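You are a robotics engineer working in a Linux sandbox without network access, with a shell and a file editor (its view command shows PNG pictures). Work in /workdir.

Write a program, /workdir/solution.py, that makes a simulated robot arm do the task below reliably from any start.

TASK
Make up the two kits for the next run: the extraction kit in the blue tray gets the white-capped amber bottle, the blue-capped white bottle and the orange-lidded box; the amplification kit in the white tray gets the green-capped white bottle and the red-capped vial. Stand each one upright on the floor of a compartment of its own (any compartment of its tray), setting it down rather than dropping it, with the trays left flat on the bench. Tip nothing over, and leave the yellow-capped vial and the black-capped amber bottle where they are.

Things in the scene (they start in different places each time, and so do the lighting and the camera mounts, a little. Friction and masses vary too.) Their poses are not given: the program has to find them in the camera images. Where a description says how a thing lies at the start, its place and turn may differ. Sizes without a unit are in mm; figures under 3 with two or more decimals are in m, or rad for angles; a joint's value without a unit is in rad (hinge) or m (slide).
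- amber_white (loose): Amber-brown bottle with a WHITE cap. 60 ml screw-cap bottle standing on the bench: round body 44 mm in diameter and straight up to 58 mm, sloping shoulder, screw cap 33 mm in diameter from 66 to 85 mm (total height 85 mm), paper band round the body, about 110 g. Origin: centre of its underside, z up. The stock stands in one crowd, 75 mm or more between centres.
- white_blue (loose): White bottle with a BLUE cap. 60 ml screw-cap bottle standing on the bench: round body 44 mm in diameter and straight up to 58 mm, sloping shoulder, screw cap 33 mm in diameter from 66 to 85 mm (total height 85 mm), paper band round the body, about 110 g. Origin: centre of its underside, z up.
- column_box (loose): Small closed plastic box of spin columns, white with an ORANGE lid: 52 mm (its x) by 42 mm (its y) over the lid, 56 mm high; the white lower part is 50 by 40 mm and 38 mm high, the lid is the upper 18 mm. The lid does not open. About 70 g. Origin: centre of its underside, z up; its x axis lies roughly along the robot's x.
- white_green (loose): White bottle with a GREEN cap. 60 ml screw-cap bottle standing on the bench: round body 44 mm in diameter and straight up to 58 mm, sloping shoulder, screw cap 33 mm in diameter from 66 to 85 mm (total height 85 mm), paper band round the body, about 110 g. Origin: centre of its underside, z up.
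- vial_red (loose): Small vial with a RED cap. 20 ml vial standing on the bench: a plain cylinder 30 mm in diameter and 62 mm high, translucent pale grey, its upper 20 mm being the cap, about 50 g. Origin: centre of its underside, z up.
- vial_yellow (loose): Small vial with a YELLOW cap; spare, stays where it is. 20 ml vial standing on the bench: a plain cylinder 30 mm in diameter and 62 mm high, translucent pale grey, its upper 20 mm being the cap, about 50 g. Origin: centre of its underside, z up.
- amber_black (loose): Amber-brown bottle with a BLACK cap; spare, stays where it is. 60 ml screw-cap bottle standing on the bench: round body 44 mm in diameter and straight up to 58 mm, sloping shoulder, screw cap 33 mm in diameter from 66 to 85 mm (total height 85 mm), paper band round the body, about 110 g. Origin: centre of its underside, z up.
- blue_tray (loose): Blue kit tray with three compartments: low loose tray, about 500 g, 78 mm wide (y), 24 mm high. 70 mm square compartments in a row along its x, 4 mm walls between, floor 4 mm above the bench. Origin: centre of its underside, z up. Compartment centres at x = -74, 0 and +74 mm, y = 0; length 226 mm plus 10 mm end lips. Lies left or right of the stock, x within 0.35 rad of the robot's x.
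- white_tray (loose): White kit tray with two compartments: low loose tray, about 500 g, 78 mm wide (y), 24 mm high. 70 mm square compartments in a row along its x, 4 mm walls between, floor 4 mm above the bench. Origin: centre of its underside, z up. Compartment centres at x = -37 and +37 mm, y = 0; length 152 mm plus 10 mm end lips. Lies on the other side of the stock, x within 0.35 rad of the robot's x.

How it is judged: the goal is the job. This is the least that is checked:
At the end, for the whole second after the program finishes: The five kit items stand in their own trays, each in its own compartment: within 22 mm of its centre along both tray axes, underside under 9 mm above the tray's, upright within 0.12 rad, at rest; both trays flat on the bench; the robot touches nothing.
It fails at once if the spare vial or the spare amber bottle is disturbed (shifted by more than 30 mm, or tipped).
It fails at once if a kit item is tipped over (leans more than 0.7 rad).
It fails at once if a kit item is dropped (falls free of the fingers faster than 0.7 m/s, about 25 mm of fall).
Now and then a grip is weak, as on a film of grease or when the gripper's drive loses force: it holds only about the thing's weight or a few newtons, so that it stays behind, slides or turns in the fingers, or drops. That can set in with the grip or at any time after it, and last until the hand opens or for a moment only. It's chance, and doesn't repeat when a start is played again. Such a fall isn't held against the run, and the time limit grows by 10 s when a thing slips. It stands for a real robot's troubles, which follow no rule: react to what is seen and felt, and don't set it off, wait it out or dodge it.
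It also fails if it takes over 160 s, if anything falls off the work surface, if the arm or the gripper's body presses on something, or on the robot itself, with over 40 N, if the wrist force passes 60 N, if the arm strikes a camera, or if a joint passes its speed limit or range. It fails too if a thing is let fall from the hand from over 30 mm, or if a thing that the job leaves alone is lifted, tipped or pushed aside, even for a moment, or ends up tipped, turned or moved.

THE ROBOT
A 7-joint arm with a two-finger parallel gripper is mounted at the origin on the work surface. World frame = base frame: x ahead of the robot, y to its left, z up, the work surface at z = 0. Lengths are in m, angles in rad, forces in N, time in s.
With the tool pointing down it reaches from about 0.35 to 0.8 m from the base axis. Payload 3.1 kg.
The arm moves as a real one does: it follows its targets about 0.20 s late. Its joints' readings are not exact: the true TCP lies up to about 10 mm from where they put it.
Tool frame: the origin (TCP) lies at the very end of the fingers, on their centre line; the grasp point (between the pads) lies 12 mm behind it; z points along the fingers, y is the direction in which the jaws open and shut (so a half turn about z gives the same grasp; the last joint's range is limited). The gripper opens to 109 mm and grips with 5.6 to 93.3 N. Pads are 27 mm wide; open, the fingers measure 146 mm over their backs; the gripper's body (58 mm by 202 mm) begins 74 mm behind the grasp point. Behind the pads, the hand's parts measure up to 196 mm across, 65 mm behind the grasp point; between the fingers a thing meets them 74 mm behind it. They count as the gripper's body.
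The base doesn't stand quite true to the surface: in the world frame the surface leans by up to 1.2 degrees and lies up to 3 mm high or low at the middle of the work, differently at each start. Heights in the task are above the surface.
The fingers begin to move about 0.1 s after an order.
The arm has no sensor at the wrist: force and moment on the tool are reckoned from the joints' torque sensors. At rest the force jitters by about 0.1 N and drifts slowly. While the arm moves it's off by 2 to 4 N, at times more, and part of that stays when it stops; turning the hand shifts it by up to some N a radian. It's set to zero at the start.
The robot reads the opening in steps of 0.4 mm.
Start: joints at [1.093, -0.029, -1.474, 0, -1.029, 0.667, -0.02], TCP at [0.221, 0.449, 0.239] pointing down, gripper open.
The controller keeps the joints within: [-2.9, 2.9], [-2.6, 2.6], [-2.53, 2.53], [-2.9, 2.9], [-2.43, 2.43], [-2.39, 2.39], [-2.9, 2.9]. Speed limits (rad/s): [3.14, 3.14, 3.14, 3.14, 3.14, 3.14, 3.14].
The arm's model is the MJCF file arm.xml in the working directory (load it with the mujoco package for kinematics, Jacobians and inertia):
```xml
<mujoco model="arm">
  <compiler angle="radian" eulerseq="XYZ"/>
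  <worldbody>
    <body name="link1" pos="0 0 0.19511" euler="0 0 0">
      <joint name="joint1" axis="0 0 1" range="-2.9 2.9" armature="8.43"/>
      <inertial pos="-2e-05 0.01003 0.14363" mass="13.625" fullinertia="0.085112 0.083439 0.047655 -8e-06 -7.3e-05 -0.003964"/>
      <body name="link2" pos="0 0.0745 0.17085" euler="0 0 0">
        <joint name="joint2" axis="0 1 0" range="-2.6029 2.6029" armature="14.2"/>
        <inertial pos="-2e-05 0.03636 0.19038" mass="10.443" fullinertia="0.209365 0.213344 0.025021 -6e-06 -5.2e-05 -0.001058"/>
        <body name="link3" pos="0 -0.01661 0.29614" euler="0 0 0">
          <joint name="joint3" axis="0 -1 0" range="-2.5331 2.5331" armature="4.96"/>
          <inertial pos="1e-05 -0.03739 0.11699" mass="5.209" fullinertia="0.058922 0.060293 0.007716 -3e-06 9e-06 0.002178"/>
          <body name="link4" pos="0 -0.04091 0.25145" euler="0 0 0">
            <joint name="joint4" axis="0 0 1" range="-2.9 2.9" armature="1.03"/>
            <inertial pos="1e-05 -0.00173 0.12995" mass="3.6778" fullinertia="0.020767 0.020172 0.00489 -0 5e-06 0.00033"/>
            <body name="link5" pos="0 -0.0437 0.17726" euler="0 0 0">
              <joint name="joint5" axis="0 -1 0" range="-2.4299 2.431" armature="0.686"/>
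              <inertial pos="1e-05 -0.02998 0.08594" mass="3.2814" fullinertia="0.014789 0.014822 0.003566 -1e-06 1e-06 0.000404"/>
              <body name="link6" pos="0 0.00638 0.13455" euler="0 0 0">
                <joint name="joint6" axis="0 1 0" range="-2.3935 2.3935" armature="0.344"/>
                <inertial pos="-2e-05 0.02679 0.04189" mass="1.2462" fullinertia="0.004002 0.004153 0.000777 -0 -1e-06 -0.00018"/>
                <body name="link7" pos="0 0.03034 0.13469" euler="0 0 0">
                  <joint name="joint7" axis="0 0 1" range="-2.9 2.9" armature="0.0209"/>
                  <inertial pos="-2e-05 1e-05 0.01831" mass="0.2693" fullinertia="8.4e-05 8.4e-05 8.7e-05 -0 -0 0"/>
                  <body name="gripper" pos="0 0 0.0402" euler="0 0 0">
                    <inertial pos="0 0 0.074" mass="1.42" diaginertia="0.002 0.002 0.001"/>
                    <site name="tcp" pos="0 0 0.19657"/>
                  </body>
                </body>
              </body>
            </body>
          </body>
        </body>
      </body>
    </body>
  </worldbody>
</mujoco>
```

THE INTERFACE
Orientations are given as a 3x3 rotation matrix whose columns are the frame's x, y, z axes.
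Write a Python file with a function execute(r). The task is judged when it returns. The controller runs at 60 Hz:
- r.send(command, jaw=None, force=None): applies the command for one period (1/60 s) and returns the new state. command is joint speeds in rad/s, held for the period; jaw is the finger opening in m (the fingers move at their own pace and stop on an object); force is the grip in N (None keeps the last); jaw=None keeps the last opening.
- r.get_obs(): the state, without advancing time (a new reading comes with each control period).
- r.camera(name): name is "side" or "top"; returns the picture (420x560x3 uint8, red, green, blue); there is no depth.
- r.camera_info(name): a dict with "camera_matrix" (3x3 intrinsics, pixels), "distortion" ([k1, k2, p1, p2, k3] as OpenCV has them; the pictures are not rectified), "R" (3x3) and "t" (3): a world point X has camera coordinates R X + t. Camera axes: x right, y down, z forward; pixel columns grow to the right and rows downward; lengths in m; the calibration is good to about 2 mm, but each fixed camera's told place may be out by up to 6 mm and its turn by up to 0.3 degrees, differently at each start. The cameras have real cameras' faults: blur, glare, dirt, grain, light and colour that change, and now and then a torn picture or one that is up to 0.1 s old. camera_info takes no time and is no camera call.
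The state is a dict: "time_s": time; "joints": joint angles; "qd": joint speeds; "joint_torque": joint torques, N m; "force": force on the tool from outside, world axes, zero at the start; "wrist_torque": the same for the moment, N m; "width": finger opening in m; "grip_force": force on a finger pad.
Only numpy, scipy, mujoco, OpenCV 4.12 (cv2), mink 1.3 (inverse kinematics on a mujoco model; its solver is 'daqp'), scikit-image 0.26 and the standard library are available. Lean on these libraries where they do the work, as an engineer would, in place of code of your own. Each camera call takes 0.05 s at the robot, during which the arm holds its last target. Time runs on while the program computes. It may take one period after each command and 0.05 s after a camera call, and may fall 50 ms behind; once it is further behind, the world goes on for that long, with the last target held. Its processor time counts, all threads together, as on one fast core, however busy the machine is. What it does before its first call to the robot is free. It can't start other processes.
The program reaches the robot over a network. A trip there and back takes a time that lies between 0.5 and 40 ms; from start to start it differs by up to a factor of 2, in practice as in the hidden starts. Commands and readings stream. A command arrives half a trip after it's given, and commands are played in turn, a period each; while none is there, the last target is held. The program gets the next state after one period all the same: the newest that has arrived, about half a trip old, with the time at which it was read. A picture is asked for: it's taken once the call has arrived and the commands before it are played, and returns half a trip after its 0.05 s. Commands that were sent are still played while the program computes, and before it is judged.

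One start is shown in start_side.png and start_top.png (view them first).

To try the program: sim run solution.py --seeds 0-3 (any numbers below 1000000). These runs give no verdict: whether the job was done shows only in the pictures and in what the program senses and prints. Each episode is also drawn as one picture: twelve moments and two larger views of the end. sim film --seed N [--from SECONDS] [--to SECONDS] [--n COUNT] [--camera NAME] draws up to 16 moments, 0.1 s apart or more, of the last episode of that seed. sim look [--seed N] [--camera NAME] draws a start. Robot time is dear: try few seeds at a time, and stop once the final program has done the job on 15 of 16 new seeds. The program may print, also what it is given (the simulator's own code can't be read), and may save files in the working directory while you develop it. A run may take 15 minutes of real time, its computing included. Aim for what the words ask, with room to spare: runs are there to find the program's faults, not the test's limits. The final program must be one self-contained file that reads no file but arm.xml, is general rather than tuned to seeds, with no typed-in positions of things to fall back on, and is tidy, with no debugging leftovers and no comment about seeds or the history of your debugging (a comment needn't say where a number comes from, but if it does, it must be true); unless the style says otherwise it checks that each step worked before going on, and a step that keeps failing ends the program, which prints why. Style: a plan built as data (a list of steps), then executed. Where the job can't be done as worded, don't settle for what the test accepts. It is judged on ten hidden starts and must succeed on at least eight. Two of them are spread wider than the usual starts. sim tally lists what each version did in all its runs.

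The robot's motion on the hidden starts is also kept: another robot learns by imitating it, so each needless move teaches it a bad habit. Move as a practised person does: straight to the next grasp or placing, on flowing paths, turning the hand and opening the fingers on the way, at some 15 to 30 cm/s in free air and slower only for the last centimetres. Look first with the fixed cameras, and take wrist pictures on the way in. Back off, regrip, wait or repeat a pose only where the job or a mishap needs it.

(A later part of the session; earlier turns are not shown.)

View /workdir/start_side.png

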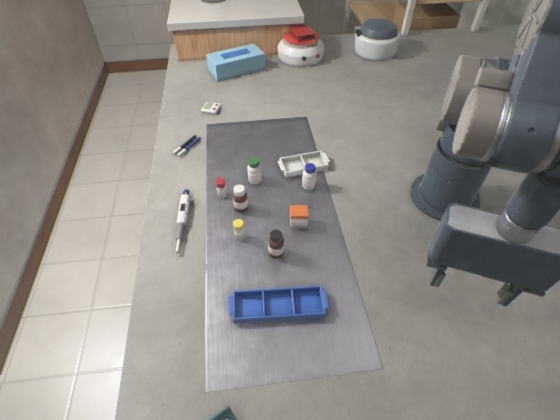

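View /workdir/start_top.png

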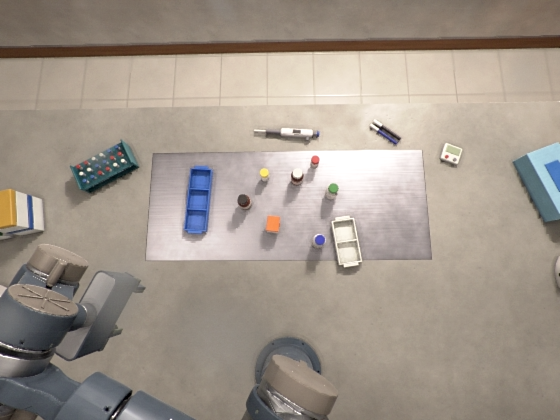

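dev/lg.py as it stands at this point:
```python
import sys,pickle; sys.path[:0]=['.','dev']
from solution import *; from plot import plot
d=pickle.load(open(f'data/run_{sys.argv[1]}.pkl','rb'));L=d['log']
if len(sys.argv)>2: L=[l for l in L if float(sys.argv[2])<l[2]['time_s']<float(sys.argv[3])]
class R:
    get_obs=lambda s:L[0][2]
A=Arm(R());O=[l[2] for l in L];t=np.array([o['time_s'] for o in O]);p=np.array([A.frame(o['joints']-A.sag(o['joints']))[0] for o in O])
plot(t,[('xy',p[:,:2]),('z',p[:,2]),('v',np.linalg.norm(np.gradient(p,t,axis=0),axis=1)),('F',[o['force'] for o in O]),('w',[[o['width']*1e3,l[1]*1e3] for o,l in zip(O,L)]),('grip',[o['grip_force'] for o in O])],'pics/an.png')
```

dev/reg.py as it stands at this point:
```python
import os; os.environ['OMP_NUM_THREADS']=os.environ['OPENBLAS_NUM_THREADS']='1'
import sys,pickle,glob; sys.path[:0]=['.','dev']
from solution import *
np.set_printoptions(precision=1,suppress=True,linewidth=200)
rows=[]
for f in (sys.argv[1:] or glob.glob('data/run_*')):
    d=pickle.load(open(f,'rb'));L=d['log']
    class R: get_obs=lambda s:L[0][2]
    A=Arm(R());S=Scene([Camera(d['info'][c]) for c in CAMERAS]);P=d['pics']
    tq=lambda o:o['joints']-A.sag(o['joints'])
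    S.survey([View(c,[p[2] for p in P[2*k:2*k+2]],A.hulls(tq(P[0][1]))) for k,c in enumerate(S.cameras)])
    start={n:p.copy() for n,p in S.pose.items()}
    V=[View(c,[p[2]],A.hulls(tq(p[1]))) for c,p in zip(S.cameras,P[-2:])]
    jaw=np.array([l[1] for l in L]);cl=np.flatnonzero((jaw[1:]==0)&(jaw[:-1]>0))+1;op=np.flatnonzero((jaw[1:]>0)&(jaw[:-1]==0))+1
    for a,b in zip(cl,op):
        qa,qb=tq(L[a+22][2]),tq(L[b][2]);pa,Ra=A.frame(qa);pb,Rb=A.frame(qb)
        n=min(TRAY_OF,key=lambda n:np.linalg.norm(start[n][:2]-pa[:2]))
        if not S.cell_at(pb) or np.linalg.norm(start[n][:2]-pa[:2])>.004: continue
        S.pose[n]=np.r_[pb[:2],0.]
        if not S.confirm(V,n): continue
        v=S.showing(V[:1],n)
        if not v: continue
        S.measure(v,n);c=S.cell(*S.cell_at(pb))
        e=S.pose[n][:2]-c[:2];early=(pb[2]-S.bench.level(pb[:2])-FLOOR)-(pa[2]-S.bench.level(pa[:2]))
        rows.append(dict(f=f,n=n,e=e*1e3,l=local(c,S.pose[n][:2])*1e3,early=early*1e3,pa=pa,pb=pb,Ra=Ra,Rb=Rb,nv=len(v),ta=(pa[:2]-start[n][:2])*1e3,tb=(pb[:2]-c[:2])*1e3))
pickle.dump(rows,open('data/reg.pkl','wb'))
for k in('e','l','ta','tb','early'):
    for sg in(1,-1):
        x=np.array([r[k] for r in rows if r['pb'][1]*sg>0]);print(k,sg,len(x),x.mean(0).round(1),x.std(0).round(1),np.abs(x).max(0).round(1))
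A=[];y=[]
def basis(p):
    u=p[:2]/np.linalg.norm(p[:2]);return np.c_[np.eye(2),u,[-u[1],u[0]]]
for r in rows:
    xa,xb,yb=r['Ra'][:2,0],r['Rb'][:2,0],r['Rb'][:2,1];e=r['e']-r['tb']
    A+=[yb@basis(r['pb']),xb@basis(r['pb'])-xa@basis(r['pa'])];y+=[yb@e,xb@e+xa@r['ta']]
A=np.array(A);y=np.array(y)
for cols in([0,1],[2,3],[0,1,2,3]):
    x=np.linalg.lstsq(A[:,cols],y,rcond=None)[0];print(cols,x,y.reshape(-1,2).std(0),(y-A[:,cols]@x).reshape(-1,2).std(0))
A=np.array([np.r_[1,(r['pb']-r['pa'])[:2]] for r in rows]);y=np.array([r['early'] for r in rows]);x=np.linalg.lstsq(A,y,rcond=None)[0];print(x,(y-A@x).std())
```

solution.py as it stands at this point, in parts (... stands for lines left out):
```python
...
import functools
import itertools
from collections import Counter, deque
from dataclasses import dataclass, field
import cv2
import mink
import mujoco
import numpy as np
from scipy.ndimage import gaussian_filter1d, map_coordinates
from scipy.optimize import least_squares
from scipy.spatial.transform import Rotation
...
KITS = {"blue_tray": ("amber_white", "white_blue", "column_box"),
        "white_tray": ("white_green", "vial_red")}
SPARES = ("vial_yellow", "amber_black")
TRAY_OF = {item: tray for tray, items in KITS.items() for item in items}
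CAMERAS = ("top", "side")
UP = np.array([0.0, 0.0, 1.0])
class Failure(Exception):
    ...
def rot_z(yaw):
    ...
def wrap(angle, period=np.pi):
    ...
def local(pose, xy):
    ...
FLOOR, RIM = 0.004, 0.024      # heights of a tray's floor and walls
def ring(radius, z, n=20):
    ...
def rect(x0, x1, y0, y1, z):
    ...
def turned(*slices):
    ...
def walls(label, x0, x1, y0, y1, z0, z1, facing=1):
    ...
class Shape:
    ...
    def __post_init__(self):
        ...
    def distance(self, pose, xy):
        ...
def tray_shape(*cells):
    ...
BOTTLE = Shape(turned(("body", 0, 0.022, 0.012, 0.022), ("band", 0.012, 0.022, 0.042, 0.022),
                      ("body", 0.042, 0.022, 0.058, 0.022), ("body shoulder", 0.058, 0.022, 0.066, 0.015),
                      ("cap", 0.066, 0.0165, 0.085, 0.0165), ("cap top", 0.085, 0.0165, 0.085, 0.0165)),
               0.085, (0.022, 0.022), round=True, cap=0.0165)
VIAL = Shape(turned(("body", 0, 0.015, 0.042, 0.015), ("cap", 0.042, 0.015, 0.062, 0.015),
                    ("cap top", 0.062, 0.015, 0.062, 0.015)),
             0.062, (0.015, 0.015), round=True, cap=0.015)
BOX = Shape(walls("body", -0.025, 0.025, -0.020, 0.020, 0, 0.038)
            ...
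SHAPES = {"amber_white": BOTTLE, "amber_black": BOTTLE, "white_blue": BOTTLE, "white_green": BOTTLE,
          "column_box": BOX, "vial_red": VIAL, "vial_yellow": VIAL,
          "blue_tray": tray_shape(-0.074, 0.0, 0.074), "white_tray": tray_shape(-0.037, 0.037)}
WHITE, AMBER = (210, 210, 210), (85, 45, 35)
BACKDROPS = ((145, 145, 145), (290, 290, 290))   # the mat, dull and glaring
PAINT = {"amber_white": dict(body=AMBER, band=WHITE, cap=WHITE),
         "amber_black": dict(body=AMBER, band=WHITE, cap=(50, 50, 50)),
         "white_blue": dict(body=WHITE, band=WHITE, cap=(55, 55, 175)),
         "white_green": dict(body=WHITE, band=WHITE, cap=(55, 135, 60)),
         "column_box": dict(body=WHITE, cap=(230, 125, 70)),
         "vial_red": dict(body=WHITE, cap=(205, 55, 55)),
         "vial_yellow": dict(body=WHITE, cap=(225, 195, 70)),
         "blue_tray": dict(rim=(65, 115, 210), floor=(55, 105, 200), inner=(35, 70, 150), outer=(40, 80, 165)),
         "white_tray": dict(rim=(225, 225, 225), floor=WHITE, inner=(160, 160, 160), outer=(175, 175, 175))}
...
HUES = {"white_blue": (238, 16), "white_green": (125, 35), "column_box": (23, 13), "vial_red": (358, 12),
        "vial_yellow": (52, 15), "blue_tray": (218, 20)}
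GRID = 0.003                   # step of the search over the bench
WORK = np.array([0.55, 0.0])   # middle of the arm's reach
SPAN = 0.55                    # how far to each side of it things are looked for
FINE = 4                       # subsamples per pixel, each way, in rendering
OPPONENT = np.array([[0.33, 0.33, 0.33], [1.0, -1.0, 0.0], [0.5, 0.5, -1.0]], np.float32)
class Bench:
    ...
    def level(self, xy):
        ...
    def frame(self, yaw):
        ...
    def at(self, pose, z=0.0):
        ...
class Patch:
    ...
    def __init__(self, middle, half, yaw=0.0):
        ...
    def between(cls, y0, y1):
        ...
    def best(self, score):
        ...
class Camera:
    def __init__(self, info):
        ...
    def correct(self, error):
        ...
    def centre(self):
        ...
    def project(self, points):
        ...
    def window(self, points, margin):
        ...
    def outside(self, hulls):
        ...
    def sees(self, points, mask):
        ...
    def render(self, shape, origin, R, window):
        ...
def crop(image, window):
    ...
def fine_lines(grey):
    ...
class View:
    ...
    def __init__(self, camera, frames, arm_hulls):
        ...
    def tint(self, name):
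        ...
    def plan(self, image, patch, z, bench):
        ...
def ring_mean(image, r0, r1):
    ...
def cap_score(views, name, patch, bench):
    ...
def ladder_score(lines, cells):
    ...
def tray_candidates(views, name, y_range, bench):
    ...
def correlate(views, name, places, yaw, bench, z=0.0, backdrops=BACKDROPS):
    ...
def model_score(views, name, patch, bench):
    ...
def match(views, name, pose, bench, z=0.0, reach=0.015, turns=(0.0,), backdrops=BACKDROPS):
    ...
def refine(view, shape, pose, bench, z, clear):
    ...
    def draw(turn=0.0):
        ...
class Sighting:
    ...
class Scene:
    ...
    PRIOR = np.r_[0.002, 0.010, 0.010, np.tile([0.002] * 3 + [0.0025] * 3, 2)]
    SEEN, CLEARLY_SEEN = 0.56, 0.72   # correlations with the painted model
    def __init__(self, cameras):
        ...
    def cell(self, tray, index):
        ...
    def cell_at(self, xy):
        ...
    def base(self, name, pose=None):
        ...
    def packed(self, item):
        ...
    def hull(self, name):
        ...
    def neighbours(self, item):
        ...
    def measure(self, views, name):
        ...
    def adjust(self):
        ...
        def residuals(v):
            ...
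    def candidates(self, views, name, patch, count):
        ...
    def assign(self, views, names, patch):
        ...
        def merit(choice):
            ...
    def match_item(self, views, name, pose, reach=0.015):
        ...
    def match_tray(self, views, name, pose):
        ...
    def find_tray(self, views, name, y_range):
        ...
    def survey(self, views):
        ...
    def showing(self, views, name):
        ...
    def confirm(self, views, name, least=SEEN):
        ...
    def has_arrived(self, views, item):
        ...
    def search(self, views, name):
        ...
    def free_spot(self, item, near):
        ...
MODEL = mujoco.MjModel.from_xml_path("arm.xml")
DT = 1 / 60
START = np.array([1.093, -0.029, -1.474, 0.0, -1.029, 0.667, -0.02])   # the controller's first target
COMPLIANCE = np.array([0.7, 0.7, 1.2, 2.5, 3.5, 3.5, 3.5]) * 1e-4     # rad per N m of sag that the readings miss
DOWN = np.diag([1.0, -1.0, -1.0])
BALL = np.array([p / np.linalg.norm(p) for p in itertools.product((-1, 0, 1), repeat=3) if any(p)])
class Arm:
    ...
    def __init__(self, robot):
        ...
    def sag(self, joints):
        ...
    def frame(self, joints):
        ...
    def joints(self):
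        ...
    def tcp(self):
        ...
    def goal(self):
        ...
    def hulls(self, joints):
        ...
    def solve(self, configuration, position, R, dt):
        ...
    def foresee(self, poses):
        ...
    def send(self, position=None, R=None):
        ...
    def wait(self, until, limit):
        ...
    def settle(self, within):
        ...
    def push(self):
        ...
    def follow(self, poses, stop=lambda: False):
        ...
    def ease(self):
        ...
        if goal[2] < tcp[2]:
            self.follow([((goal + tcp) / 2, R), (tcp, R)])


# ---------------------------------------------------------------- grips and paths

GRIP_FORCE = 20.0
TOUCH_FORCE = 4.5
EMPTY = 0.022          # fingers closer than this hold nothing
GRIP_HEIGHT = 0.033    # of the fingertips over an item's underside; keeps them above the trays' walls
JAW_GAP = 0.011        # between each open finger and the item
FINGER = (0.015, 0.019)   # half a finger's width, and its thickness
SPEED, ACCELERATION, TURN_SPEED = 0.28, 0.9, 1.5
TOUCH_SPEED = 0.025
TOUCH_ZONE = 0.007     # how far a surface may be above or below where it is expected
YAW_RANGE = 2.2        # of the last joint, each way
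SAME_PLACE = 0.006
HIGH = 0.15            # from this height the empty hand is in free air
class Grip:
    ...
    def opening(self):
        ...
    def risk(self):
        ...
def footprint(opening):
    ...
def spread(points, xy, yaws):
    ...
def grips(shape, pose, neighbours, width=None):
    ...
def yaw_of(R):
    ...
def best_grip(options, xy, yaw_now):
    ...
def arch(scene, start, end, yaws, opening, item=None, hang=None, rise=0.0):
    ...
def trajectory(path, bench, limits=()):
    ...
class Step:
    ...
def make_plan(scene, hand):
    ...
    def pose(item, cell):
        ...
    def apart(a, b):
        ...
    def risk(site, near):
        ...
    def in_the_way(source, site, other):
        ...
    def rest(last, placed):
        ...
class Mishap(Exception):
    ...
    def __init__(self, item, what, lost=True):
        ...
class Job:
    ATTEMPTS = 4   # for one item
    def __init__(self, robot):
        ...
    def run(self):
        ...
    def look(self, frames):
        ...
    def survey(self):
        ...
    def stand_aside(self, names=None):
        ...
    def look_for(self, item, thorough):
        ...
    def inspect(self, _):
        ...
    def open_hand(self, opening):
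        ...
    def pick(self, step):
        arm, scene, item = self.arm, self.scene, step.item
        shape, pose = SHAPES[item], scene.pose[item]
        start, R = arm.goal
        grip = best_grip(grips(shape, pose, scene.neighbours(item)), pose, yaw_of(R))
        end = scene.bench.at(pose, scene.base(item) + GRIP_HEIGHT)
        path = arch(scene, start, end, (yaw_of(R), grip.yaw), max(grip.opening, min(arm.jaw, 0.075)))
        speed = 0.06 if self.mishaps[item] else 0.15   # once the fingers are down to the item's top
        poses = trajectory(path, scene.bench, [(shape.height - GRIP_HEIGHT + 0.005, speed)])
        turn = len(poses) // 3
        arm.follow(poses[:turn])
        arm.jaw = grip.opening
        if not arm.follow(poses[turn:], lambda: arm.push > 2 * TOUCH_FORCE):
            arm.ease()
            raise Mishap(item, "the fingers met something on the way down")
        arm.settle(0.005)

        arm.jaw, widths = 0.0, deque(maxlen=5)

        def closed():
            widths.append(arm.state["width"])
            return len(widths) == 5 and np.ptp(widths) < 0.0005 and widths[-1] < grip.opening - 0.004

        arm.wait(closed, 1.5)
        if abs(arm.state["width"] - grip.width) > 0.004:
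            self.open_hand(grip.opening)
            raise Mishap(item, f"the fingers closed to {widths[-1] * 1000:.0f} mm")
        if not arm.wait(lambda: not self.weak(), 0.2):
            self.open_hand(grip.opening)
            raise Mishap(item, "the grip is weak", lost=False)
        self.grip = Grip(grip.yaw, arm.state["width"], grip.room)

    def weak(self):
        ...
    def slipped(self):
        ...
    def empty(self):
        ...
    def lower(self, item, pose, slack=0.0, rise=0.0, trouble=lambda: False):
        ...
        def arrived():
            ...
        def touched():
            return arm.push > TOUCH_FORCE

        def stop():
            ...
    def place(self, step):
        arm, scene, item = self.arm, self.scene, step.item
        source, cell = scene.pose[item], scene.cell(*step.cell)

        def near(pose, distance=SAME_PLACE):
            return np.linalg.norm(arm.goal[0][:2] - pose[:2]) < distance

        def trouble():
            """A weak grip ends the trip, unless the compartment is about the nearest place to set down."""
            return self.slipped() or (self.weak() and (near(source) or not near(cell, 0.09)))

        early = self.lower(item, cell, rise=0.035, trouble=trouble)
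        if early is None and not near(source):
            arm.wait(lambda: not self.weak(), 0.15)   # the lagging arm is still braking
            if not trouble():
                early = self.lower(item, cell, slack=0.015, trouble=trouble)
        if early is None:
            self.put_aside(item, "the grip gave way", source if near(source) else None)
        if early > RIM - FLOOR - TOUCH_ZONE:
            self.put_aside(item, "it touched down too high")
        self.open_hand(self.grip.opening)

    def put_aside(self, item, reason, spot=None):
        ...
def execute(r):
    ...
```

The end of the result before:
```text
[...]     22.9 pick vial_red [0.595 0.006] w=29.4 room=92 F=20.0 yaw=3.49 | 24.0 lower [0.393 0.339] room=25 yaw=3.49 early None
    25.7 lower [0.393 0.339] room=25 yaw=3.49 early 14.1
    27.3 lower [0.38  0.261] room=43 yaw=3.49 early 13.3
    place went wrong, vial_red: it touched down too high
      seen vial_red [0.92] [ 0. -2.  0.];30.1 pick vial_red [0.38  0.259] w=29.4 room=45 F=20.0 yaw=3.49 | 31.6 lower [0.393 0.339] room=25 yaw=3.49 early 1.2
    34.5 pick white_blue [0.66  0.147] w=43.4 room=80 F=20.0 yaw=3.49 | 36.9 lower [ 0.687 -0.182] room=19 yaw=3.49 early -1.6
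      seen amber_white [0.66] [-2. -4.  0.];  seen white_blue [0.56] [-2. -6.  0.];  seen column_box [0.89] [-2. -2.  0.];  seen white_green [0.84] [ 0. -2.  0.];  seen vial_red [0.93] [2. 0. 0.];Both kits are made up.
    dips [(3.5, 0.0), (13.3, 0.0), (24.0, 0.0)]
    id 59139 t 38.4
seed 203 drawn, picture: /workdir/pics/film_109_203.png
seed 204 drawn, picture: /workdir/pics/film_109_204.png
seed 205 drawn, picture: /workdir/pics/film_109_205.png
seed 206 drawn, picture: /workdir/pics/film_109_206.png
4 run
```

```bash
cd /workdir; python dev/lg.py 23407 4.1 5.8; cp pics/an.png pics/a1.png;python dev/lg.py 59139 3.7 5.4;  python -c "
import cv2,numpy as np
cv2.imwrite('pics/an.png',np.hstack([cv2.resize(cv2.imread(f'pics/{n}.png'),(900,1380),interpolation=cv2.INTER_AREA) for n in ('a1','an')]))"
```

View /workdir/pics/an.png

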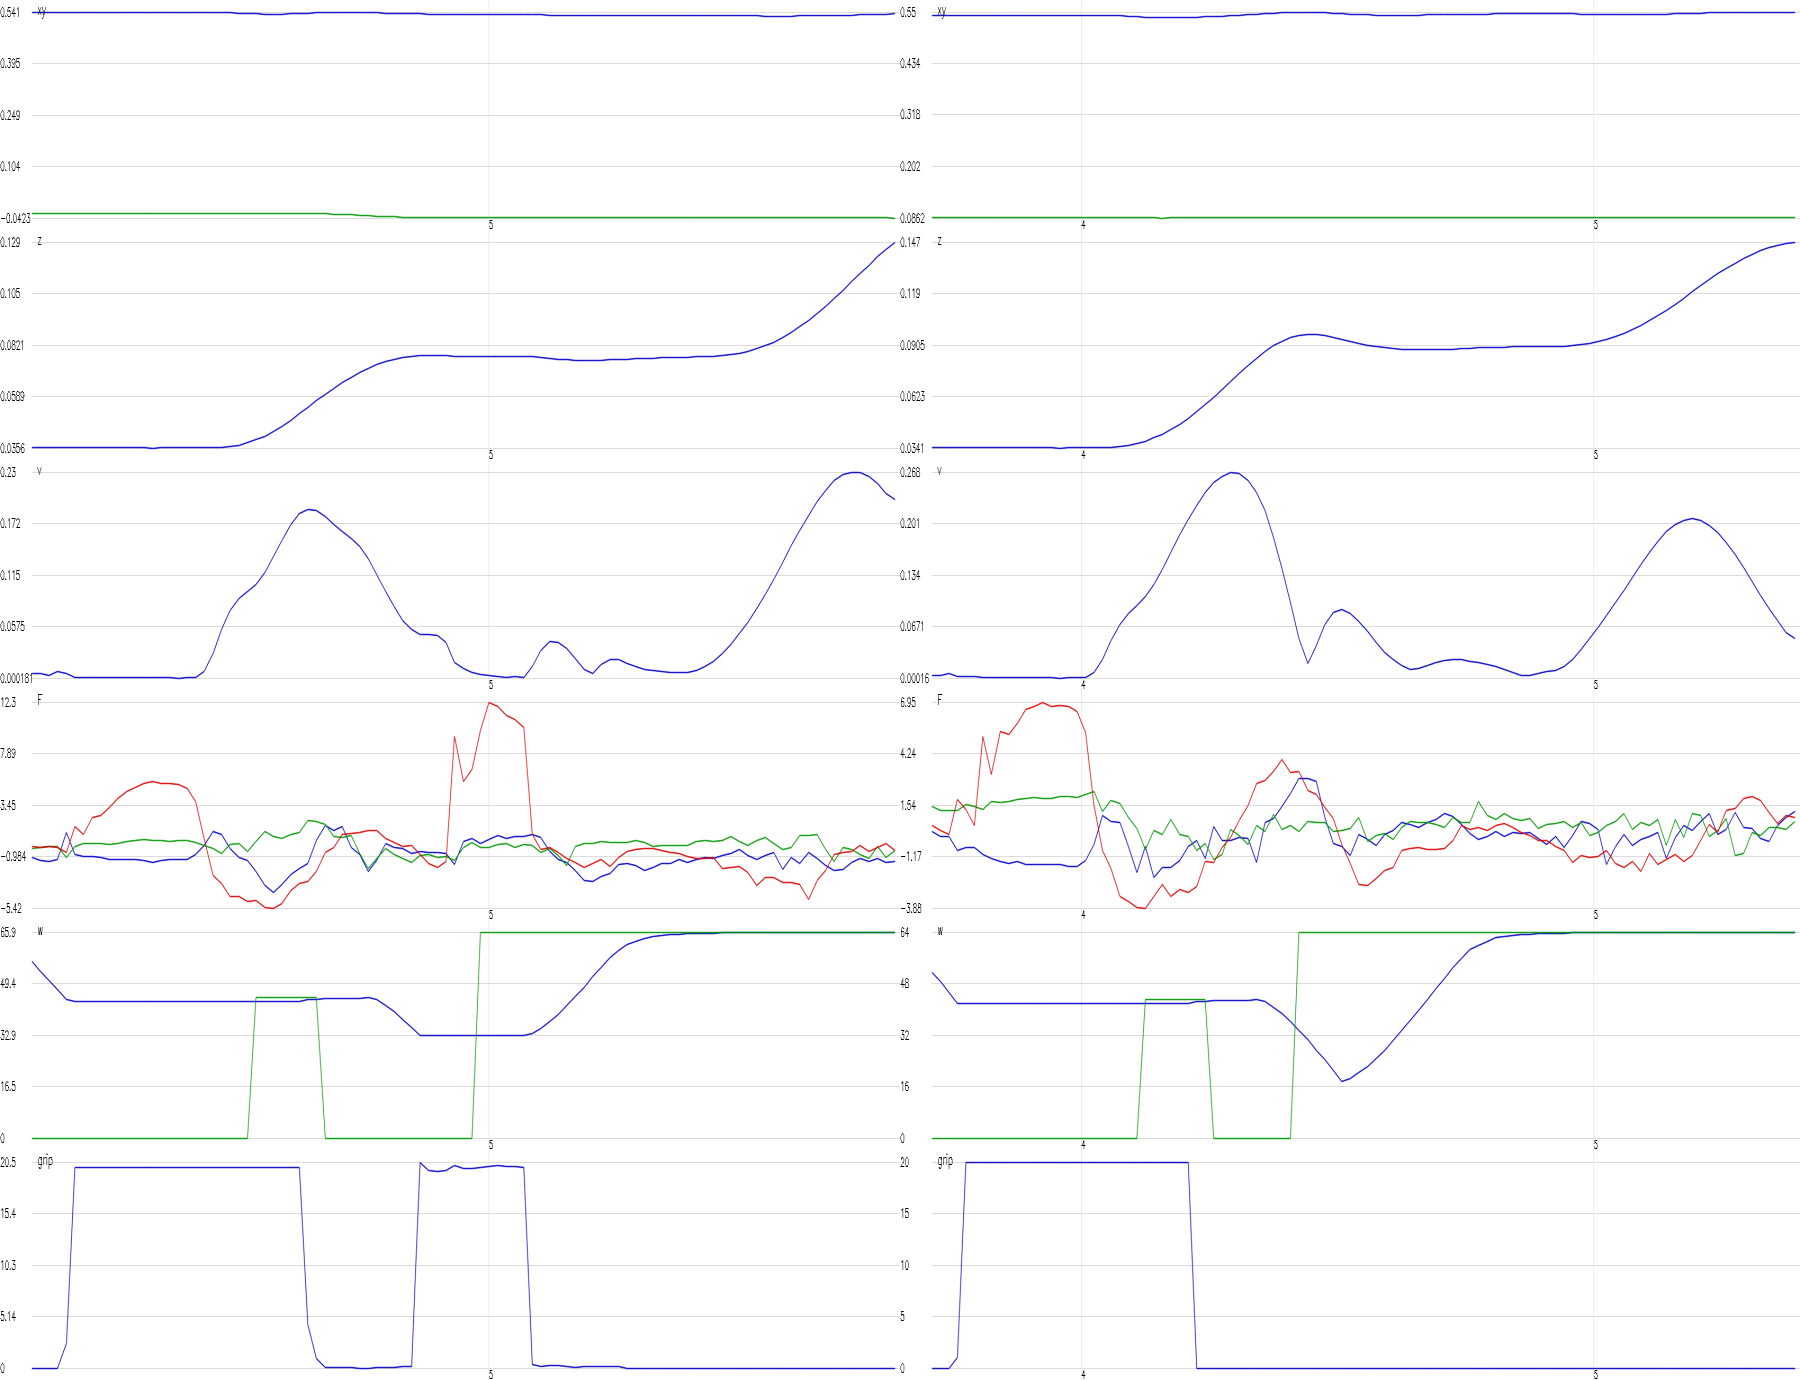

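```bash
cd /workdir; python - <<'E'
import pickle,glob,numpy as np
for f in glob.glob('data/run_*'):
    L=pickle.load(open(f,'rb'))['log'];F=np.array([l[2]['force'][2] for l in L]);j=np.array([l[1] for l in L])
    push=np.array([F[i]-np.median(F[max(0,i-23):i+1]) for i in range(len(F))])
    op=np.flatnonzero((j[1:]>.045)&(j[:-1]==0))+1;cl=np.flatnonzero((j[1:]==0)&(j[:-1]>0))+1
    free=np.ones(len(F),bool)
    for i in op: free[max(0,i-6):i+16]=False
    for i in cl: free[i:i+40]=False
    print(f,'free',np.sort(push[free])[-3:].round(1),'touch',np.array([push[i-4:i+8].max() for i in op]).round())
E
python - <<'E'
s=open('/workdir/solution.py').read()
def rep(a,b):
    global s
    assert s.count(a)==1,(s.count(a),a); s=s.replace(a,b)
rep("TOUCH_FORCE = 4.5\n","TOUCH_FORCE = 7.5      # above what the arm's own braking adds to the force reading\n")
rep("arm.push > 2 * TOUCH_FORCE","arm.push > TOUCH_FORCE")
rep("if early > RIM - FLOOR - TOUCH_ZONE:","if early > RIM - FLOOR - 0.005:   # it may stand on a wall")
open('/workdir/solution.py','w').write(s)
E
cat solution.py | sed -n '395,1200p'; awk 'length>120' solution.py
```

```text
data/run_90690.pkl free [3.6 4.1 4.5] touch [ 0. 27. 28. 25. 34.  1. 21. 30.]
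data/run_59139.pkl free [30.6 32.7 34.9] touch [ 5. 19. 24. 19. 37. 21. 24.]
data/run_46501.pkl free [3.4 3.4 3.6] touch [ 1. 27. 25. 21. 21. 28.]
data/run_31847.pkl free [3.6 3.8 4.1] touch [15. 14. 24. 13. 21.]
data/run_54774.pkl free [32.7 33.1 36.5] touch [38.  0. 23. 19.  0.  1. 20. 18. 18.]
data/run_97494.pkl free [3.4 3.5 4.3] touch [23.  1. 19. 23. 20. 23. 21. 24. 27.]
data/run_23407.pkl free [3.2 3.4 3.5] touch [12. 24. 21. 22. 15. 29.]
data/run_50989.pkl free [3.4 3.5 3.7] touch [15. 18. 21. 14. 22.]
        slopes = [-(du * f[0] + dv * f[1])[mask] for f in flow]
        if not shape.round:
            step = 0.001 / shape.radius
            slopes.append((draw(step) - draw(-step))[mask] @ colours[:-2] / (2 * step))
        size = (rest ** 2).sum(1)
        weight = 1 / np.sqrt(1 + size / (4 * size.mean() + 1e-6))[:, None]
        J = np.array([((s - A @ (solve @ s)) * weight).ravel() for s in slopes]).T
        move = np.linalg.lstsq(J, (rest * weight).ravel(), rcond=None)[0]
        length = np.linalg.norm(move * [1, 1, shape.radius][:len(move)])
        pose[:len(move)] += move * min(1.3, 0.003 / max(length, 1e-9))
        if length < 0.0003:
            break
    return pose, 1 - size.mean() / (b.var(0).sum() + 1e-6)


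# ---------------------------------------------------------------- the scene

@dataclass
class Sighting:
    """Where one camera saw the point at some height over a pose."""
    camera: Camera
    pixel: np.ndarray
    sigma: float
    pose: np.ndarray
    height: float


class Scene:
    """Poses (x, y, yaw) of all things, fitted together with the bench plane and the cameras' errors."""

    # Expected size of the bench's height and slope, and of each camera's turn and shift.
    PRIOR = np.r_[0.002, 0.010, 0.010, np.tile([0.002] * 3 + [0.0025] * 3, 2)]
    SEEN, CLEARLY_SEEN = 0.56, 0.72   # correlations with the painted model

    def __init__(self, cameras):
        self.cameras, self.bench = cameras, Bench()
        self.errors = np.zeros(len(self.PRIOR))
        self.pose, self.sightings = {}, []
        self.first_views = {}   # by camera; they show the trays empty

    def cell(self, tray, index):
        pose = self.pose[tray]
        return np.r_[pose[:2] + rot_z(pose[2])[:2, 0] * SHAPES[tray].cells[index], pose[2]]

    def cell_at(self, xy):
        """The (tray, index) of the compartment that a place lies in, or None."""
        for tray in self.pose:
            for index in range(len(SHAPES[tray].cells)):
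                if np.abs(local(self.cell(tray, index), xy[:2])).max() < 0.022:
                    return tray, index
        return None

    def base(self, name, pose=None):
        """Height of a thing's underside above the bench."""
        pose = self.pose[name] if pose is None else pose
        return FLOOR if name not in KITS and self.cell_at(pose) else 0.0

    def packed(self, item):
        return (self.cell_at(self.pose[item]) or (None,))[0] == TRAY_OF[item]

    def hull(self, name):
        pose = self.pose[name]
        return SHAPES[name].corners @ self.bench.frame(pose[2]).T + self.bench.at(pose, self.base(name))

    def neighbours(self, item):
        return [(SHAPES[n], p) for n, p in self.pose.items() if n != item and n not in KITS]

    def measure(self, views, name):
        """Refines a thing's pose in each view and keeps the sightings for the next adjustment."""
        shape, pose, z = SHAPES[name], self.pose[name].copy(), self.base(name)
        fits = []
        for view in views:
            camera = view.camera
            depth = {n: np.linalg.norm(p[:2] - camera.centre[:2]) for n, p in self.pose.items()}
            before = [self.hull(n) for n in self.pose
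                      if n != name and n not in KITS and (name in KITS or depth[n] < depth[name])]
            if name == "white_tray":
                score, fit = match([view], name, pose, self.bench, z, 0.005, (-0.02, 0.0, 0.02))
                quality = np.sqrt(max(score, 0))
            else:
                start = match([view], name, pose, self.bench, z, 0.005)[1]
                fit, quality = refine(view, shape, start, self.bench, z, view.clear & camera.outside(before))
            if quality > 0.3:
                height = z + 0.8 * shape.height
                pixel = camera.project(self.bench.at(fit, height))
                self.sightings.append(Sighting(camera, pixel, 0.2 / quality ** 2, pose, height))
                fits.append((fit, quality ** 4))
        if fits:
            pose[:] = np.average([fit for fit, _ in fits], 0, [weight for _, weight in fits])
            self.pose[name] = pose

    def adjust(self):
        """Robust least squares over all sightings so far."""
        poses = list({id(s.pose): s.pose for s in self.sightings}.values())
        slot, n = {id(p): i for i, p in enumerate(poses)}, len(self.errors)
        tables = [np.reshape([(slot[id(s.pose)], s.height, s.sigma, *s.pixel)
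                              for s in self.sightings if s.camera is camera], (-1, 5)) for camera in self.cameras]

        def residuals(v):
            self.errors, self.bench.height, self.bench.slope = v[:n], v[0], v[1:3]
            out = [v[:n] / self.PRIOR]
            for camera, error, table in zip(self.cameras, v[3:n].reshape(-1, 6), tables):
                camera.correct(error)
                xy, heights = v[n:].reshape(-1, 2)[table[:, 0].astype(int)], table[:, 1]
                points = np.column_stack([xy - heights[:, None] * v[1:3], self.bench.level(xy) + heights])
                out.append(((camera.project(points) - table[:, 3:]) / table[:, 2:3]).ravel())
            return np.concatenate(out)

        start = np.r_[self.errors, np.ravel([p[:2] for p in poses])]
        v = least_squares(residuals, start, loss="soft_l1", f_scale=2.0, x_scale=0.003, ftol=1e-3, max_nfev=12).x
        residuals(v)
        for pose, xy in zip(poses, v[n:].reshape(-1, 2)):
            pose[:2] = xy

    def candidates(self, views, name, patch, count):
        """The likeliest places for an item, away from the other items known, as (correlation, pose)."""
        score = (cap_score if name in HUES else model_score)(views, name, patch, self.bench)
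        for other, pose in self.pose.items():
            if other != name and (other not in KITS or name not in self.pose):   # trays are empty at the start
                score[SHAPES[other].distance(pose, patch.xy) < 0.008] = 0
        found, top = [], score.max()
        while len(found) < count and score.max() >= 0.3 * top:
            xy = patch.best(score)[0]
            score[np.linalg.norm(patch.xy - xy, axis=-1) < 0.045] = 0
            found.append(self.match_item(views, name, np.r_[xy, 0.0]))
        return found

    def assign(self, views, names, patch):
        """Gives each of some items a place of its own, the best ones taken together; returns their scores."""
        def merit(choice):
            clashes = sum(np.linalg.norm(a[1][:2] - b[1][:2]) < 0.05 for a, b in itertools.combinations(choice, 2))
            return sum(score for score, _ in choice) - clashes

        best = max(itertools.product(*(self.candidates(views, name, patch, 3) for name in names)), key=merit)
        self.pose.update({name: pose for name, (_, pose) in zip(names, best)})
        return {name: score for name, (score, _) in zip(names, best)}

    def match_item(self, views, name, pose, reach=0.015):
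        turns = (0.0,) if SHAPES[name].round else np.arange(-6, 6) * np.pi / 12
        cell = self.cell_at(pose)
        floors = [np.add(PAINT[cell[0]]["floor"], backdrop) / 2 for backdrop in BACKDROPS] if cell else []
        return match(views, name, pose, self.bench, self.base(name, pose), reach, turns, [*BACKDROPS, *floors])

    def match_tray(self, views, name, pose):
        return match(views, name, pose, self.bench, turns=(-0.06, -0.03, 0.0, 0.03, 0.06))

    def find_tray(self, views, name, y_range):
        """Checks the likeliest places for a tray against its model; returns the best score."""
        places = []
        for pose in tray_candidates(views, name, y_range, self.bench)[:6]:
            if all(np.linalg.norm(pose[:2] - other[:2]) > 0.012 for other in places):
                places.append(pose)
        pose = max(places, key=lambda p: match(views, name, p, self.bench)[0])
        score, self.pose[name] = self.match_tray(views, name, pose)
        return score

    def survey(self, views):
        """Finds everything at the start; returns the names of the things that were not seen well."""
        self.first_views = {view.camera: view for view in views}
        # The coloured things come first: they line the cameras up for those that are harder to see.
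        scores = {"blue_tray": self.find_tray(views, "blue_tray", (-SPAN, SPAN))}
        blue = self.pose["blue_tray"][1]
        side = np.sign(blue)
        coloured = ("column_box", "white_green", "white_blue", "vial_yellow", "vial_red")
        scores |= self.assign(views, coloured, Patch.between(blue + 0.06 * side, -0.4 * side))
        for name in scores:
            self.measure(views, name)
        self.adjust()

        stock = np.mean([self.pose[name][1] for name in coloured])
        scores["white_tray"] = self.find_tray(views, "white_tray", (stock - 0.08 * side, -SPAN * side))
        ambers = ("amber_white", "amber_black")
        scores |= self.assign(views, ambers, Patch.between(blue + 0.04 * side, self.pose["white_tray"][1] - 0.04 * side))
        for name in ("white_tray", *ambers):
            self.measure(views, name)
        self.adjust()
        return [name for name, score in scores.items() if score < (0.2 if name in KITS else 0.4)]

    def showing(self, views, name):
        return [view for view in views if view.camera.sees(self.hull(name), view.clear) > 0.7]

    def confirm(self, views, name, least=SEEN):
        """Whether an item is seen standing where it is believed to be; if so its pose is brought up to date."""
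        found = [self.match_item([view], name, self.pose[name], 0.02) for view in self.showing(views, name)]
        score, pose = max(found, key=lambda f: f[0], default=(0.0, None))
        if score > least:
            self.pose[name] = pose
        return score > least

    def has_arrived(self, views, item):
        """Whether an item's compartment shows it: plainly, or at least better than when it was empty."""
        for view in self.showing(views, item):
            empty = self.match_item([self.first_views[view.camera]], item, self.pose[item], 0.02)[0]
            if self.confirm([view], item, np.clip(empty + 0.1, 0.35, self.SEEN)):
                return self.packed(item)
        return False

    def search(self, views, name):
        """Looks over the whole bench for a standing item."""
        score, pose = max(self.candidates(views, name, Patch.between(-SPAN, SPAN), 6), key=lambda f: f[0])
        if score > self.SEEN:
            self.pose[name] = pose
        return score > self.SEEN

    def free_spot(self, item, near):
        """The place on the open bench, with room for an item and the fingers, that is nearest to a given one."""
        patch = Patch(WORK - [0.05, 0], (0.18, 0.4))
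        room = np.min([SHAPES[n].distance(p, patch.xy) for n, p in self.pose.items() if n != item], 0)
        lack = (SHAPES[item].radius + 0.025 - room).clip(0)
        return patch.best(-np.linalg.norm(patch.xy - near, axis=-1) - 20 * lack)[0]


# ---------------------------------------------------------------- the arm

MODEL = mujoco.MjModel.from_xml_path("arm.xml")
DT = 1 / 60
START = np.array([1.093, -0.029, -1.474, 0.0, -1.029, 0.667, -0.02])   # the controller's first target
COMPLIANCE = np.array([0.7, 0.7, 1.2, 2.5, 3.5, 3.5, 3.5]) * 1e-4     # rad per N m of sag that the readings miss
DOWN = np.diag([1.0, -1.0, -1.0])
BALL = np.array([p / np.linalg.norm(p) for p in itertools.product((-1, 0, 1), repeat=3) if any(p)])


class Arm:
    """Streams tool poses to the robot and keeps its latest state."""

    def __init__(self, robot):
        self.robot, self.state = robot, robot.get_obs()
        self.data = mujoco.MjData(MODEL)
        self.command = START.copy()
        self.target = mink.Configuration(MODEL, START - self.sag(START))
        self.tool = mink.FrameTask("tcp", "site", 1.0, 0.5)
        self.posture = mink.PostureTask(MODEL, 0.003 * np.array([0, 1, 1, 3, 1, 1, 0]), gain=0.1)
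        self.posture.set_target(START)
        self.limits = [mink.ConfigurationLimit(MODEL, min_distance_from_limits=0.05),
                       mink.VelocityLimit(MODEL, {MODEL.joint(i).name: 2.4 for i in range(7)})]
        self.jaw, self.force = self.state["width"], GRIP_FORCE
        self.lift = deque([0.0], maxlen=24)   # recent upward force on the tool

    def sag(self, joints):
        self.data.qpos[:] = joints
        mujoco.mj_forward(MODEL, self.data)
        return COMPLIANCE * self.data.qfrc_bias

    def frame(self, joints):
        self.data.qpos[:] = joints
        mujoco.mj_kinematics(MODEL, self.data)
        site = self.data.site("tcp")
        return site.xpos.copy(), site.xmat.reshape(3, 3).copy()

    @property
    def joints(self):
        return self.state["joints"] - self.sag(self.state["joints"])

    @property
    def tcp(self):
        return self.frame(self.joints)[0]

    @property
    def goal(self):
        """Position and orientation that the tool was last sent to."""
        return self.frame(self.target.q)

    def hulls(self, joints):
        """Convex bodies that cover the arm, to tell what it hides from a camera."""
        tcp, R = self.frame(joints)
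        hand = [np.vstack([rect(-x, x, -y, y, z0), rect(-x, x, -y, y, z1)]) @ R.T + tcp
                for x, y, z0, z1 in ((0.018, 0.075, 0, -0.08), (0.033, 0.105, -0.08, -0.2), (0.04, 0.04, -0.2, -0.33))]
        links, across = self.data.xpos[2:7], self.data.xmat[6].reshape(3, 3)[:, 1]
        rods = [*zip(links, links[1:]), (links[-1] - 0.07 * across, links[-1] + 0.08 * across)]
        return hand + [np.vstack([a + 0.08 * BALL, b + 0.08 * BALL]) for a, b in rods]

    def solve(self, configuration, position, R, dt):
        self.tool.set_target(mink.SE3.from_rotation_and_translation(mink.SO3.from_matrix(R), position))
        speed = mink.solve_ik(configuration, [self.tool, self.posture], dt, "daqp", 1e-6, limits=self.limits)
        configuration.integrate_inplace(speed, dt)

    def foresee(self, poses):
        """Yields the joints at each of a row of tool poses, without moving."""
        configuration = mink.Configuration(MODEL, self.target.q)
        for position, R in poses:
            for _ in range(3):
                self.solve(configuration, position, R, 0.2)
            yield configuration.q

    def send(self, position=None, R=None):
        """One control period towards a tool pose, or standing still."""
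        if position is not None:
            self.solve(self.target, position, R, DT)
< truncated lines 297-438 >
...np.abs(a - b))[..., 0] + 100 * (ceiling - heights).clip(0).max(-1)
    z = heights[np.unravel_index(np.argmin(cost), cost.shape)]
    return np.vstack([np.r_[start, yaws[0]], np.c_[xy, z, yaw], np.r_[end, yaws[1]]])


def trajectory(path, bench, limits=()):
    """Tool poses, one for each period, along rows of x, y, z, yaw. Each limit is a distance from the
    path's end and the speed allowed within it."""
    scale = np.array([1, 1, 1, SPEED / TURN_SPEED])
    knots = np.r_[0, np.cumsum(np.linalg.norm(np.diff(path, axis=0) * scale, axis=1) + 1e-9)]
    s = np.linspace(0, knots[-1], max(8, int(knots[-1] / 0.001)))
    step = s[1]
    points = np.column_stack([np.interp(s, knots, column) for column in path.T])
    tangent = np.gradient(gaussian_filter1d(points[:, :3], 3, axis=0, mode="nearest"), step, axis=0)
    bend = np.linalg.norm(np.gradient(tangent, step, axis=0), axis=1)
    speed = np.minimum(SPEED, np.sqrt(1.3 * ACCELERATION / (bend + 1e-6)))
    for distance, most in limits:
        speed = np.where(s > s[-1] - distance, np.minimum(speed, most), speed)
    speed[[0, -1]] = 0
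    gain = 2 * ACCELERATION * s
    squared = np.minimum.accumulate(speed ** 2 - gain) + gain
    squared = np.minimum.accumulate((squared + gain)[::-1])[::-1] - gain
    speed = np.sqrt(squared.clip(0))
    times = np.r_[0, np.cumsum(2 * step / (speed[1:] + speed[:-1]))]
    ticks = np.arange(DT, times[-1] + DT, DT)
    rows = np.column_stack([np.interp(ticks, times, column) for column in points.T])
    return [(row[:3], bench.frame(row[3]) @ DOWN) for row in rows]


# ---------------------------------------------------------------- the plan

@dataclass(frozen=True)
class Step:
    action: str          # "pick", "place" or "inspect"
    item: str = None
    cell: tuple = None   # (tray, index of the compartment)


def make_plan(scene, hand):
    """The steps that remain: the order and the compartments that give short paths and roomy grips."""
    todo = frozenset(item for item in TRAY_OF if not scene.packed(item))
    fixed = [n for n in scene.pose if n not in KITS and n not in todo]
    cells = {(tray, i): scene.cell(tray, i) for tray in KITS for i in range(len(SHAPES[tray].cells))}
    taken = {scene.cell_at(scene.pose[n]) for n in fixed}

    def pose(item, cell):
        return cells[cell] if cell else scene.pose[item]

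    @functools.cache
    def apart(a, b):
        return np.linalg.norm(pose(*a)[:2] - pose(*b)[:2])

    @functools.cache
    def risk(site, near):
        return min(g.risk for g in grips(SHAPES[site[0]], pose(*site), [(SHAPES[o[0]], pose(*o)) for o in near]))

    @functools.cache
    def in_the_way(source, site, other):
        a, b, p = (pose(*s)[:2] for s in (source, site, other))
        nearest = a + (b - a) * np.clip((p - a) @ (b - a) / ((b - a) @ (b - a) + 1e-9), 0, 1)
        return np.linalg.norm(p - nearest) < SHAPES[source[0]].radius + SHAPES[other[0]].radius + 0.014

    @functools.cache
    def rest(last, placed):
        """Least cost and order of the transfers still to make; a site is (item, cell or None)."""
        left = todo - {item for item, _ in placed}
        standing = [(n, None) for n in (*fixed, *left)] + list(placed)
        busy = taken | {cell for _, cell in placed} | {scene.cell_at(scene.pose[n]) for n in left}
        options = []
        for item in sorted(left):
            source = (item, None)
            others = [o for o in standing if o != source]
            reach = apart(last, source) if last else np.linalg.norm(hand - pose(*source)[:2])
            for cell in cells:
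                if cell[0] != TRAY_OF[item] or cell in busy:
                    continue
                site = (item, cell)
                cost = reach + apart(source, site) + 0.12 * any(in_the_way(source, site, o) for o in others)
                cost += sum(risk(s, frozenset(o for o in others if apart(s, o) < 0.11)) for s in (source, site))
                later, order = rest(site, placed | {site})
                options.append((cost + later, (site, *order)))
        return min(options, default=(np.inf if left else 0.0, ()))

    cost, order = rest(None, frozenset())
    if np.isinf(cost):
        raise Failure("there is no free compartment for an item")
    steps = [step for item, cell in order for step in (Step("pick", item), Step("place", item, cell))]
    return steps + [Step("inspect")]


# ---------------------------------------------------------------- doing the steps

class Mishap(Exception):
    """A step went wrong, and the hand is empty again; lost tells that things must be looked for."""

    def __init__(self, item, what, lost=True):
        super().__init__(f"{item}: {what}")
        self.item, self.lost = item, lost


class Job:
    ATTEMPTS = 4   # for one item

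    def __init__(self, robot):
        self.robot, self.arm = robot, Arm(robot)
        self.scene = Scene([Camera(robot.camera_info(name)) for name in CAMERAS])
        self.grip = None    # on the item in the hand
        self.mishaps = Counter()

    def run(self):
        self.survey()
        plan = make_plan(self.scene, self.arm.tcp[:2])
        while plan:
            step = plan.pop(0)
            try:
                getattr(self, step.action)(step)
            except Mishap as mishap:
                print(f"{step.action} went wrong, {mishap}")
                self.mishaps[mishap.item] += 1
                if self.mishaps[mishap.item] >= self.ATTEMPTS:
                    raise Failure(f"{step.action} keeps failing, {mishap}") from None
                if mishap.lost:
                    self.look_for(mishap.item, thorough=self.mishaps[mishap.item] > 1)
                plan = make_plan(self.scene, self.arm.tcp[:2])

    # Looking

    def look(self, frames):
        hulls = self.arm.hulls(self.arm.joints)
        return [View(camera, [self.robot.camera(name) for _ in range(frames)], hulls)
                for name, camera in zip(CAMERAS, self.scene.cameras)]

    def survey(self):
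        for frames in (2, 4, 8):
            self.scene = Scene([Camera(self.robot.camera_info(name)) for name in CAMERAS])
            unseen = self.scene.survey(self.look(frames))
            if not unseen:
                return
        raise Failure(f"cannot find {', '.join(unseen)} in the pictures")

    def stand_aside(self, names=None):
        """Moves the hand up and off to the side; given names, only until a camera shows each of them."""
        arm, scene = self.arm, self.scene
        start, R = arm.goal
        aside, yaw = np.array([0.22, np.copysign(0.45, start[1]), 0.22]), yaw_of(R)
        neutral = np.pi + np.arctan2(aside[1], aside[0])
        yaws = np.linspace(yaw, np.clip(yaw, neutral - YAW_RANGE, neutral + YAW_RANGE), 9)
        stops = np.linspace(np.r_[start[:2], max(start[2], HIGH)], aside, 9)
        postures = arm.foresee(zip(stops, (scene.bench.frame(y) @ DOWN for y in yaws)))
        for stop, end_yaw, joints in zip(stops, yaws, postures):
            masks = [(camera, camera.outside(arm.hulls(joints))) for camera in scene.cameras]
            if names and all(any(c.sees(scene.hull(name), mask) > 0.95 for c, mask in masks) for name in names):
                break
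        if np.linalg.norm(stop - start) > SAME_PLACE:
            arm.follow(trajectory(arch(scene, start, stop, (yaw, end_yaw), arm.jaw), scene.bench))
        arm.settle(0.004)

    def look_for(self, item, thorough):
        """Finds a lost item again: where it was last, or else anywhere, with whatever it may have pushed."""
        scene = self.scene
        if not thorough:
            self.stand_aside([item])
            if scene.confirm(self.look(2), item, scene.CLEARLY_SEEN):
                return
        self.stand_aside()
        views = self.look(3)
        for name in (item, *(n for n in scene.pose if n != item)):
            if name not in KITS:
                found = scene.confirm(views, name) or (name != item and not scene.showing(views, name))
                if not found and not scene.search(views, name) and name in TRAY_OF:
                    raise Failure(f"{name} is not seen standing anywhere")
            scene.measure(scene.showing(views, name), name)

    def inspect(self, _):
        scene = self.scene
        self.stand_aside(TRAY_OF)
        views = self.look(1)
        for item in TRAY_OF:
            if not scene.has_arrived(views, item):
                raise Mishap(item, "it is not seen standing in its compartment")

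    # Handling

    def open_hand(self, opening):
        arm = self.arm
        arm.jaw = opening
        arm.send()
        if not arm.wait(lambda: arm.state["width"] > opening - 0.008, 1.5):
            raise Failure("the gripper does not open")

    def pick(self, step):
        arm, scene, item = self.arm, self.scene, step.item
        shape, pose = SHAPES[item], scene.pose[item]
        start, R = arm.goal
        grip = best_grip(grips(shape, pose, scene.neighbours(item)), pose, yaw_of(R))
        end = scene.bench.at(pose, scene.base(item) + GRIP_HEIGHT)
        path = arch(scene, start, end, (yaw_of(R), grip.yaw), max(grip.opening, min(arm.jaw, 0.075)))
        speed = 0.06 if self.mishaps[item] else 0.15   # once the fingers are down to the item's top
        poses = trajectory(path, scene.bench, [(shape.height - GRIP_HEIGHT + 0.005, speed)])
        turn = len(poses) // 3
        arm.follow(poses[:turn])
        arm.jaw = grip.opening
        if not arm.follow(poses[turn:], lambda: arm.push > TOUCH_FORCE):
            arm.ease()
            raise Mishap(item, "the fingers met something on the way down")
        arm.settle(0.005)

        arm.jaw, widths = 0.0, deque(maxlen=5)

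        def closed():
            widths.append(arm.state["width"])
            return len(widths) == 5 and np.ptp(widths) < 0.0005 and widths[-1] < grip.opening - 0.004

        arm.wait(closed, 1.5)
        if abs(arm.state["width"] - grip.width) > 0.004:
            self.open_hand(grip.opening)
            raise Mishap(item, f"the fingers closed to {widths[-1] * 1000:.0f} mm")
        if not arm.wait(lambda: not self.weak(), 0.2):
            self.open_hand(grip.opening)
            raise Mishap(item, "the grip is weak", lost=False)
        self.grip = Grip(grip.yaw, arm.state["width"], grip.room)

    def weak(self):
        return self.arm.state["grip_force"] < 0.8 * GRIP_FORCE

    def slipped(self):
        return abs(self.arm.state["width"] - self.grip.width) > 0.003

    def empty(self):
        return self.arm.state["width"] < EMPTY

    def lower(self, item, pose, slack=0.0, rise=0.0, trouble=lambda: False):
        """Carries the held item to a pose and lowers it until it touches. It may have slid down in the
        fingers by up to slack. Returns how much sooner than expected it touched, or None if it was lost,
        or if trouble arose before it was over its place."""
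        arm, scene, shape, width = self.arm, self.scene, SHAPES[item], self.grip.width
        start, R = arm.goal
        grip = best_grip(grips(shape, pose, scene.neighbours(item), width), pose, yaw_of(R))
        self.grip = Grip(grip.yaw, width, grip.room)
        down = scene.bench.at(pose, scene.base(item, pose) + GRIP_HEIGHT)
        zone = 0.0 if pose is scene.pose[item] else TOUCH_ZONE   # where it was picked, the height is known
        above = down + (slack + zone) * UP
        if np.linalg.norm((start - down)[:2]) < SAME_PLACE:
            above[2] = min(above[2], start[2])
        path = arch(scene, start, above, (yaw_of(R), grip.yaw), width, item, GRIP_HEIGHT + slack, rise)
        path = np.vstack([path, np.r_[down - zone * UP, grip.yaw]])
        limits = [(zone + slack + RIM, 0.08), (2 * zone + slack, 0.035 if self.slipped() else 0.05),
                  (2 * zone, TOUCH_SPEED)]

        def arrived():
            return np.linalg.norm((arm.tcp - down)[:2]) < 0.008

        def touched():
            return arm.push > TOUCH_FORCE

        def stop():
            return self.empty() or (touched() if arrived() else trouble())

        if arm.follow(trajectory(path, scene.bench, limits), stop):
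            arm.wait(stop, 0.2)
        if self.empty():
            arm.ease()
        if self.empty() or not arrived():
            return None
        early = arm.tcp[2] - down[2]
        arm.ease()
        if early > TOUCH_ZONE and not arm.wait(touched, 0.05):   # a jolt, not a support: never let go in the air
            return self.lower(item, pose, max(slack, early), trouble=trouble)
        scene.pose[item] = np.r_[pose[:2], grip.yaw + np.pi / 2 * (width > sum(shape.half))]
        return early

    def place(self, step):
        arm, scene, item = self.arm, self.scene, step.item
        source, cell = scene.pose[item], scene.cell(*step.cell)

        def near(pose, distance=SAME_PLACE):
            return np.linalg.norm(arm.goal[0][:2] - pose[:2]) < distance

        def trouble():
            """A weak grip ends the trip, unless the compartment is about the nearest place to set down."""
            return self.slipped() or (self.weak() and (near(source) or not near(cell, 0.09)))

        early = self.lower(item, cell, rise=0.035, trouble=trouble)
        if early is None and not near(source):
            arm.wait(lambda: not self.weak(), 0.15)   # the lagging arm is still braking
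            if not trouble():
                early = self.lower(item, cell, slack=0.015, trouble=trouble)
        if early is None:
            self.put_aside(item, "the grip gave way", source if near(source) else None)
        if early > RIM - FLOOR - 0.005:   # it may stand on a wall
            self.put_aside(item, "it touched down too high")
        self.open_hand(self.grip.opening)

    def put_aside(self, item, reason, spot=None):
        """Gets an item that is no longer held properly out of the hand, on a given spot or else on the
        nearest open bench, and reports the mishap."""
        arm, scene, shape, early = self.arm, self.scene, SHAPES[item], None
        if self.slipped():
            arm.wait(self.empty, 0.15)
        if not self.empty():
            here, R = arm.goal
            if spot is None:
                spot = np.r_[scene.free_spot(item, here[:2]), yaw_of(R) + np.pi / 2 * (self.grip.width > sum(shape.half))]
            early = self.lower(item, spot, slack=shape.height - GRIP_HEIGHT if self.slipped() else 0.025)
        stood_well = early is not None and early < 0.012 and not self.slipped()
        self.open_hand(self.grip.opening)
        raise Mishap(item, reason, lost=not stood_well)


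def execute(r):
    try:
        Job(r).run()
    except Failure as failure:
        print(f"Stopped: {failure}")
    else:
        print("Both kits are made up.")
        scores |= self.assign(views, ambers, Patch.between(blue + 0.04 * side, self.pose["white_tray"][1] - 0.04 * side))
                spot = np.r_[scene.free_spot(item, here[:2]), yaw_of(R) + np.pi / 2 * (self.grip.width > sum(shape.half))]
```

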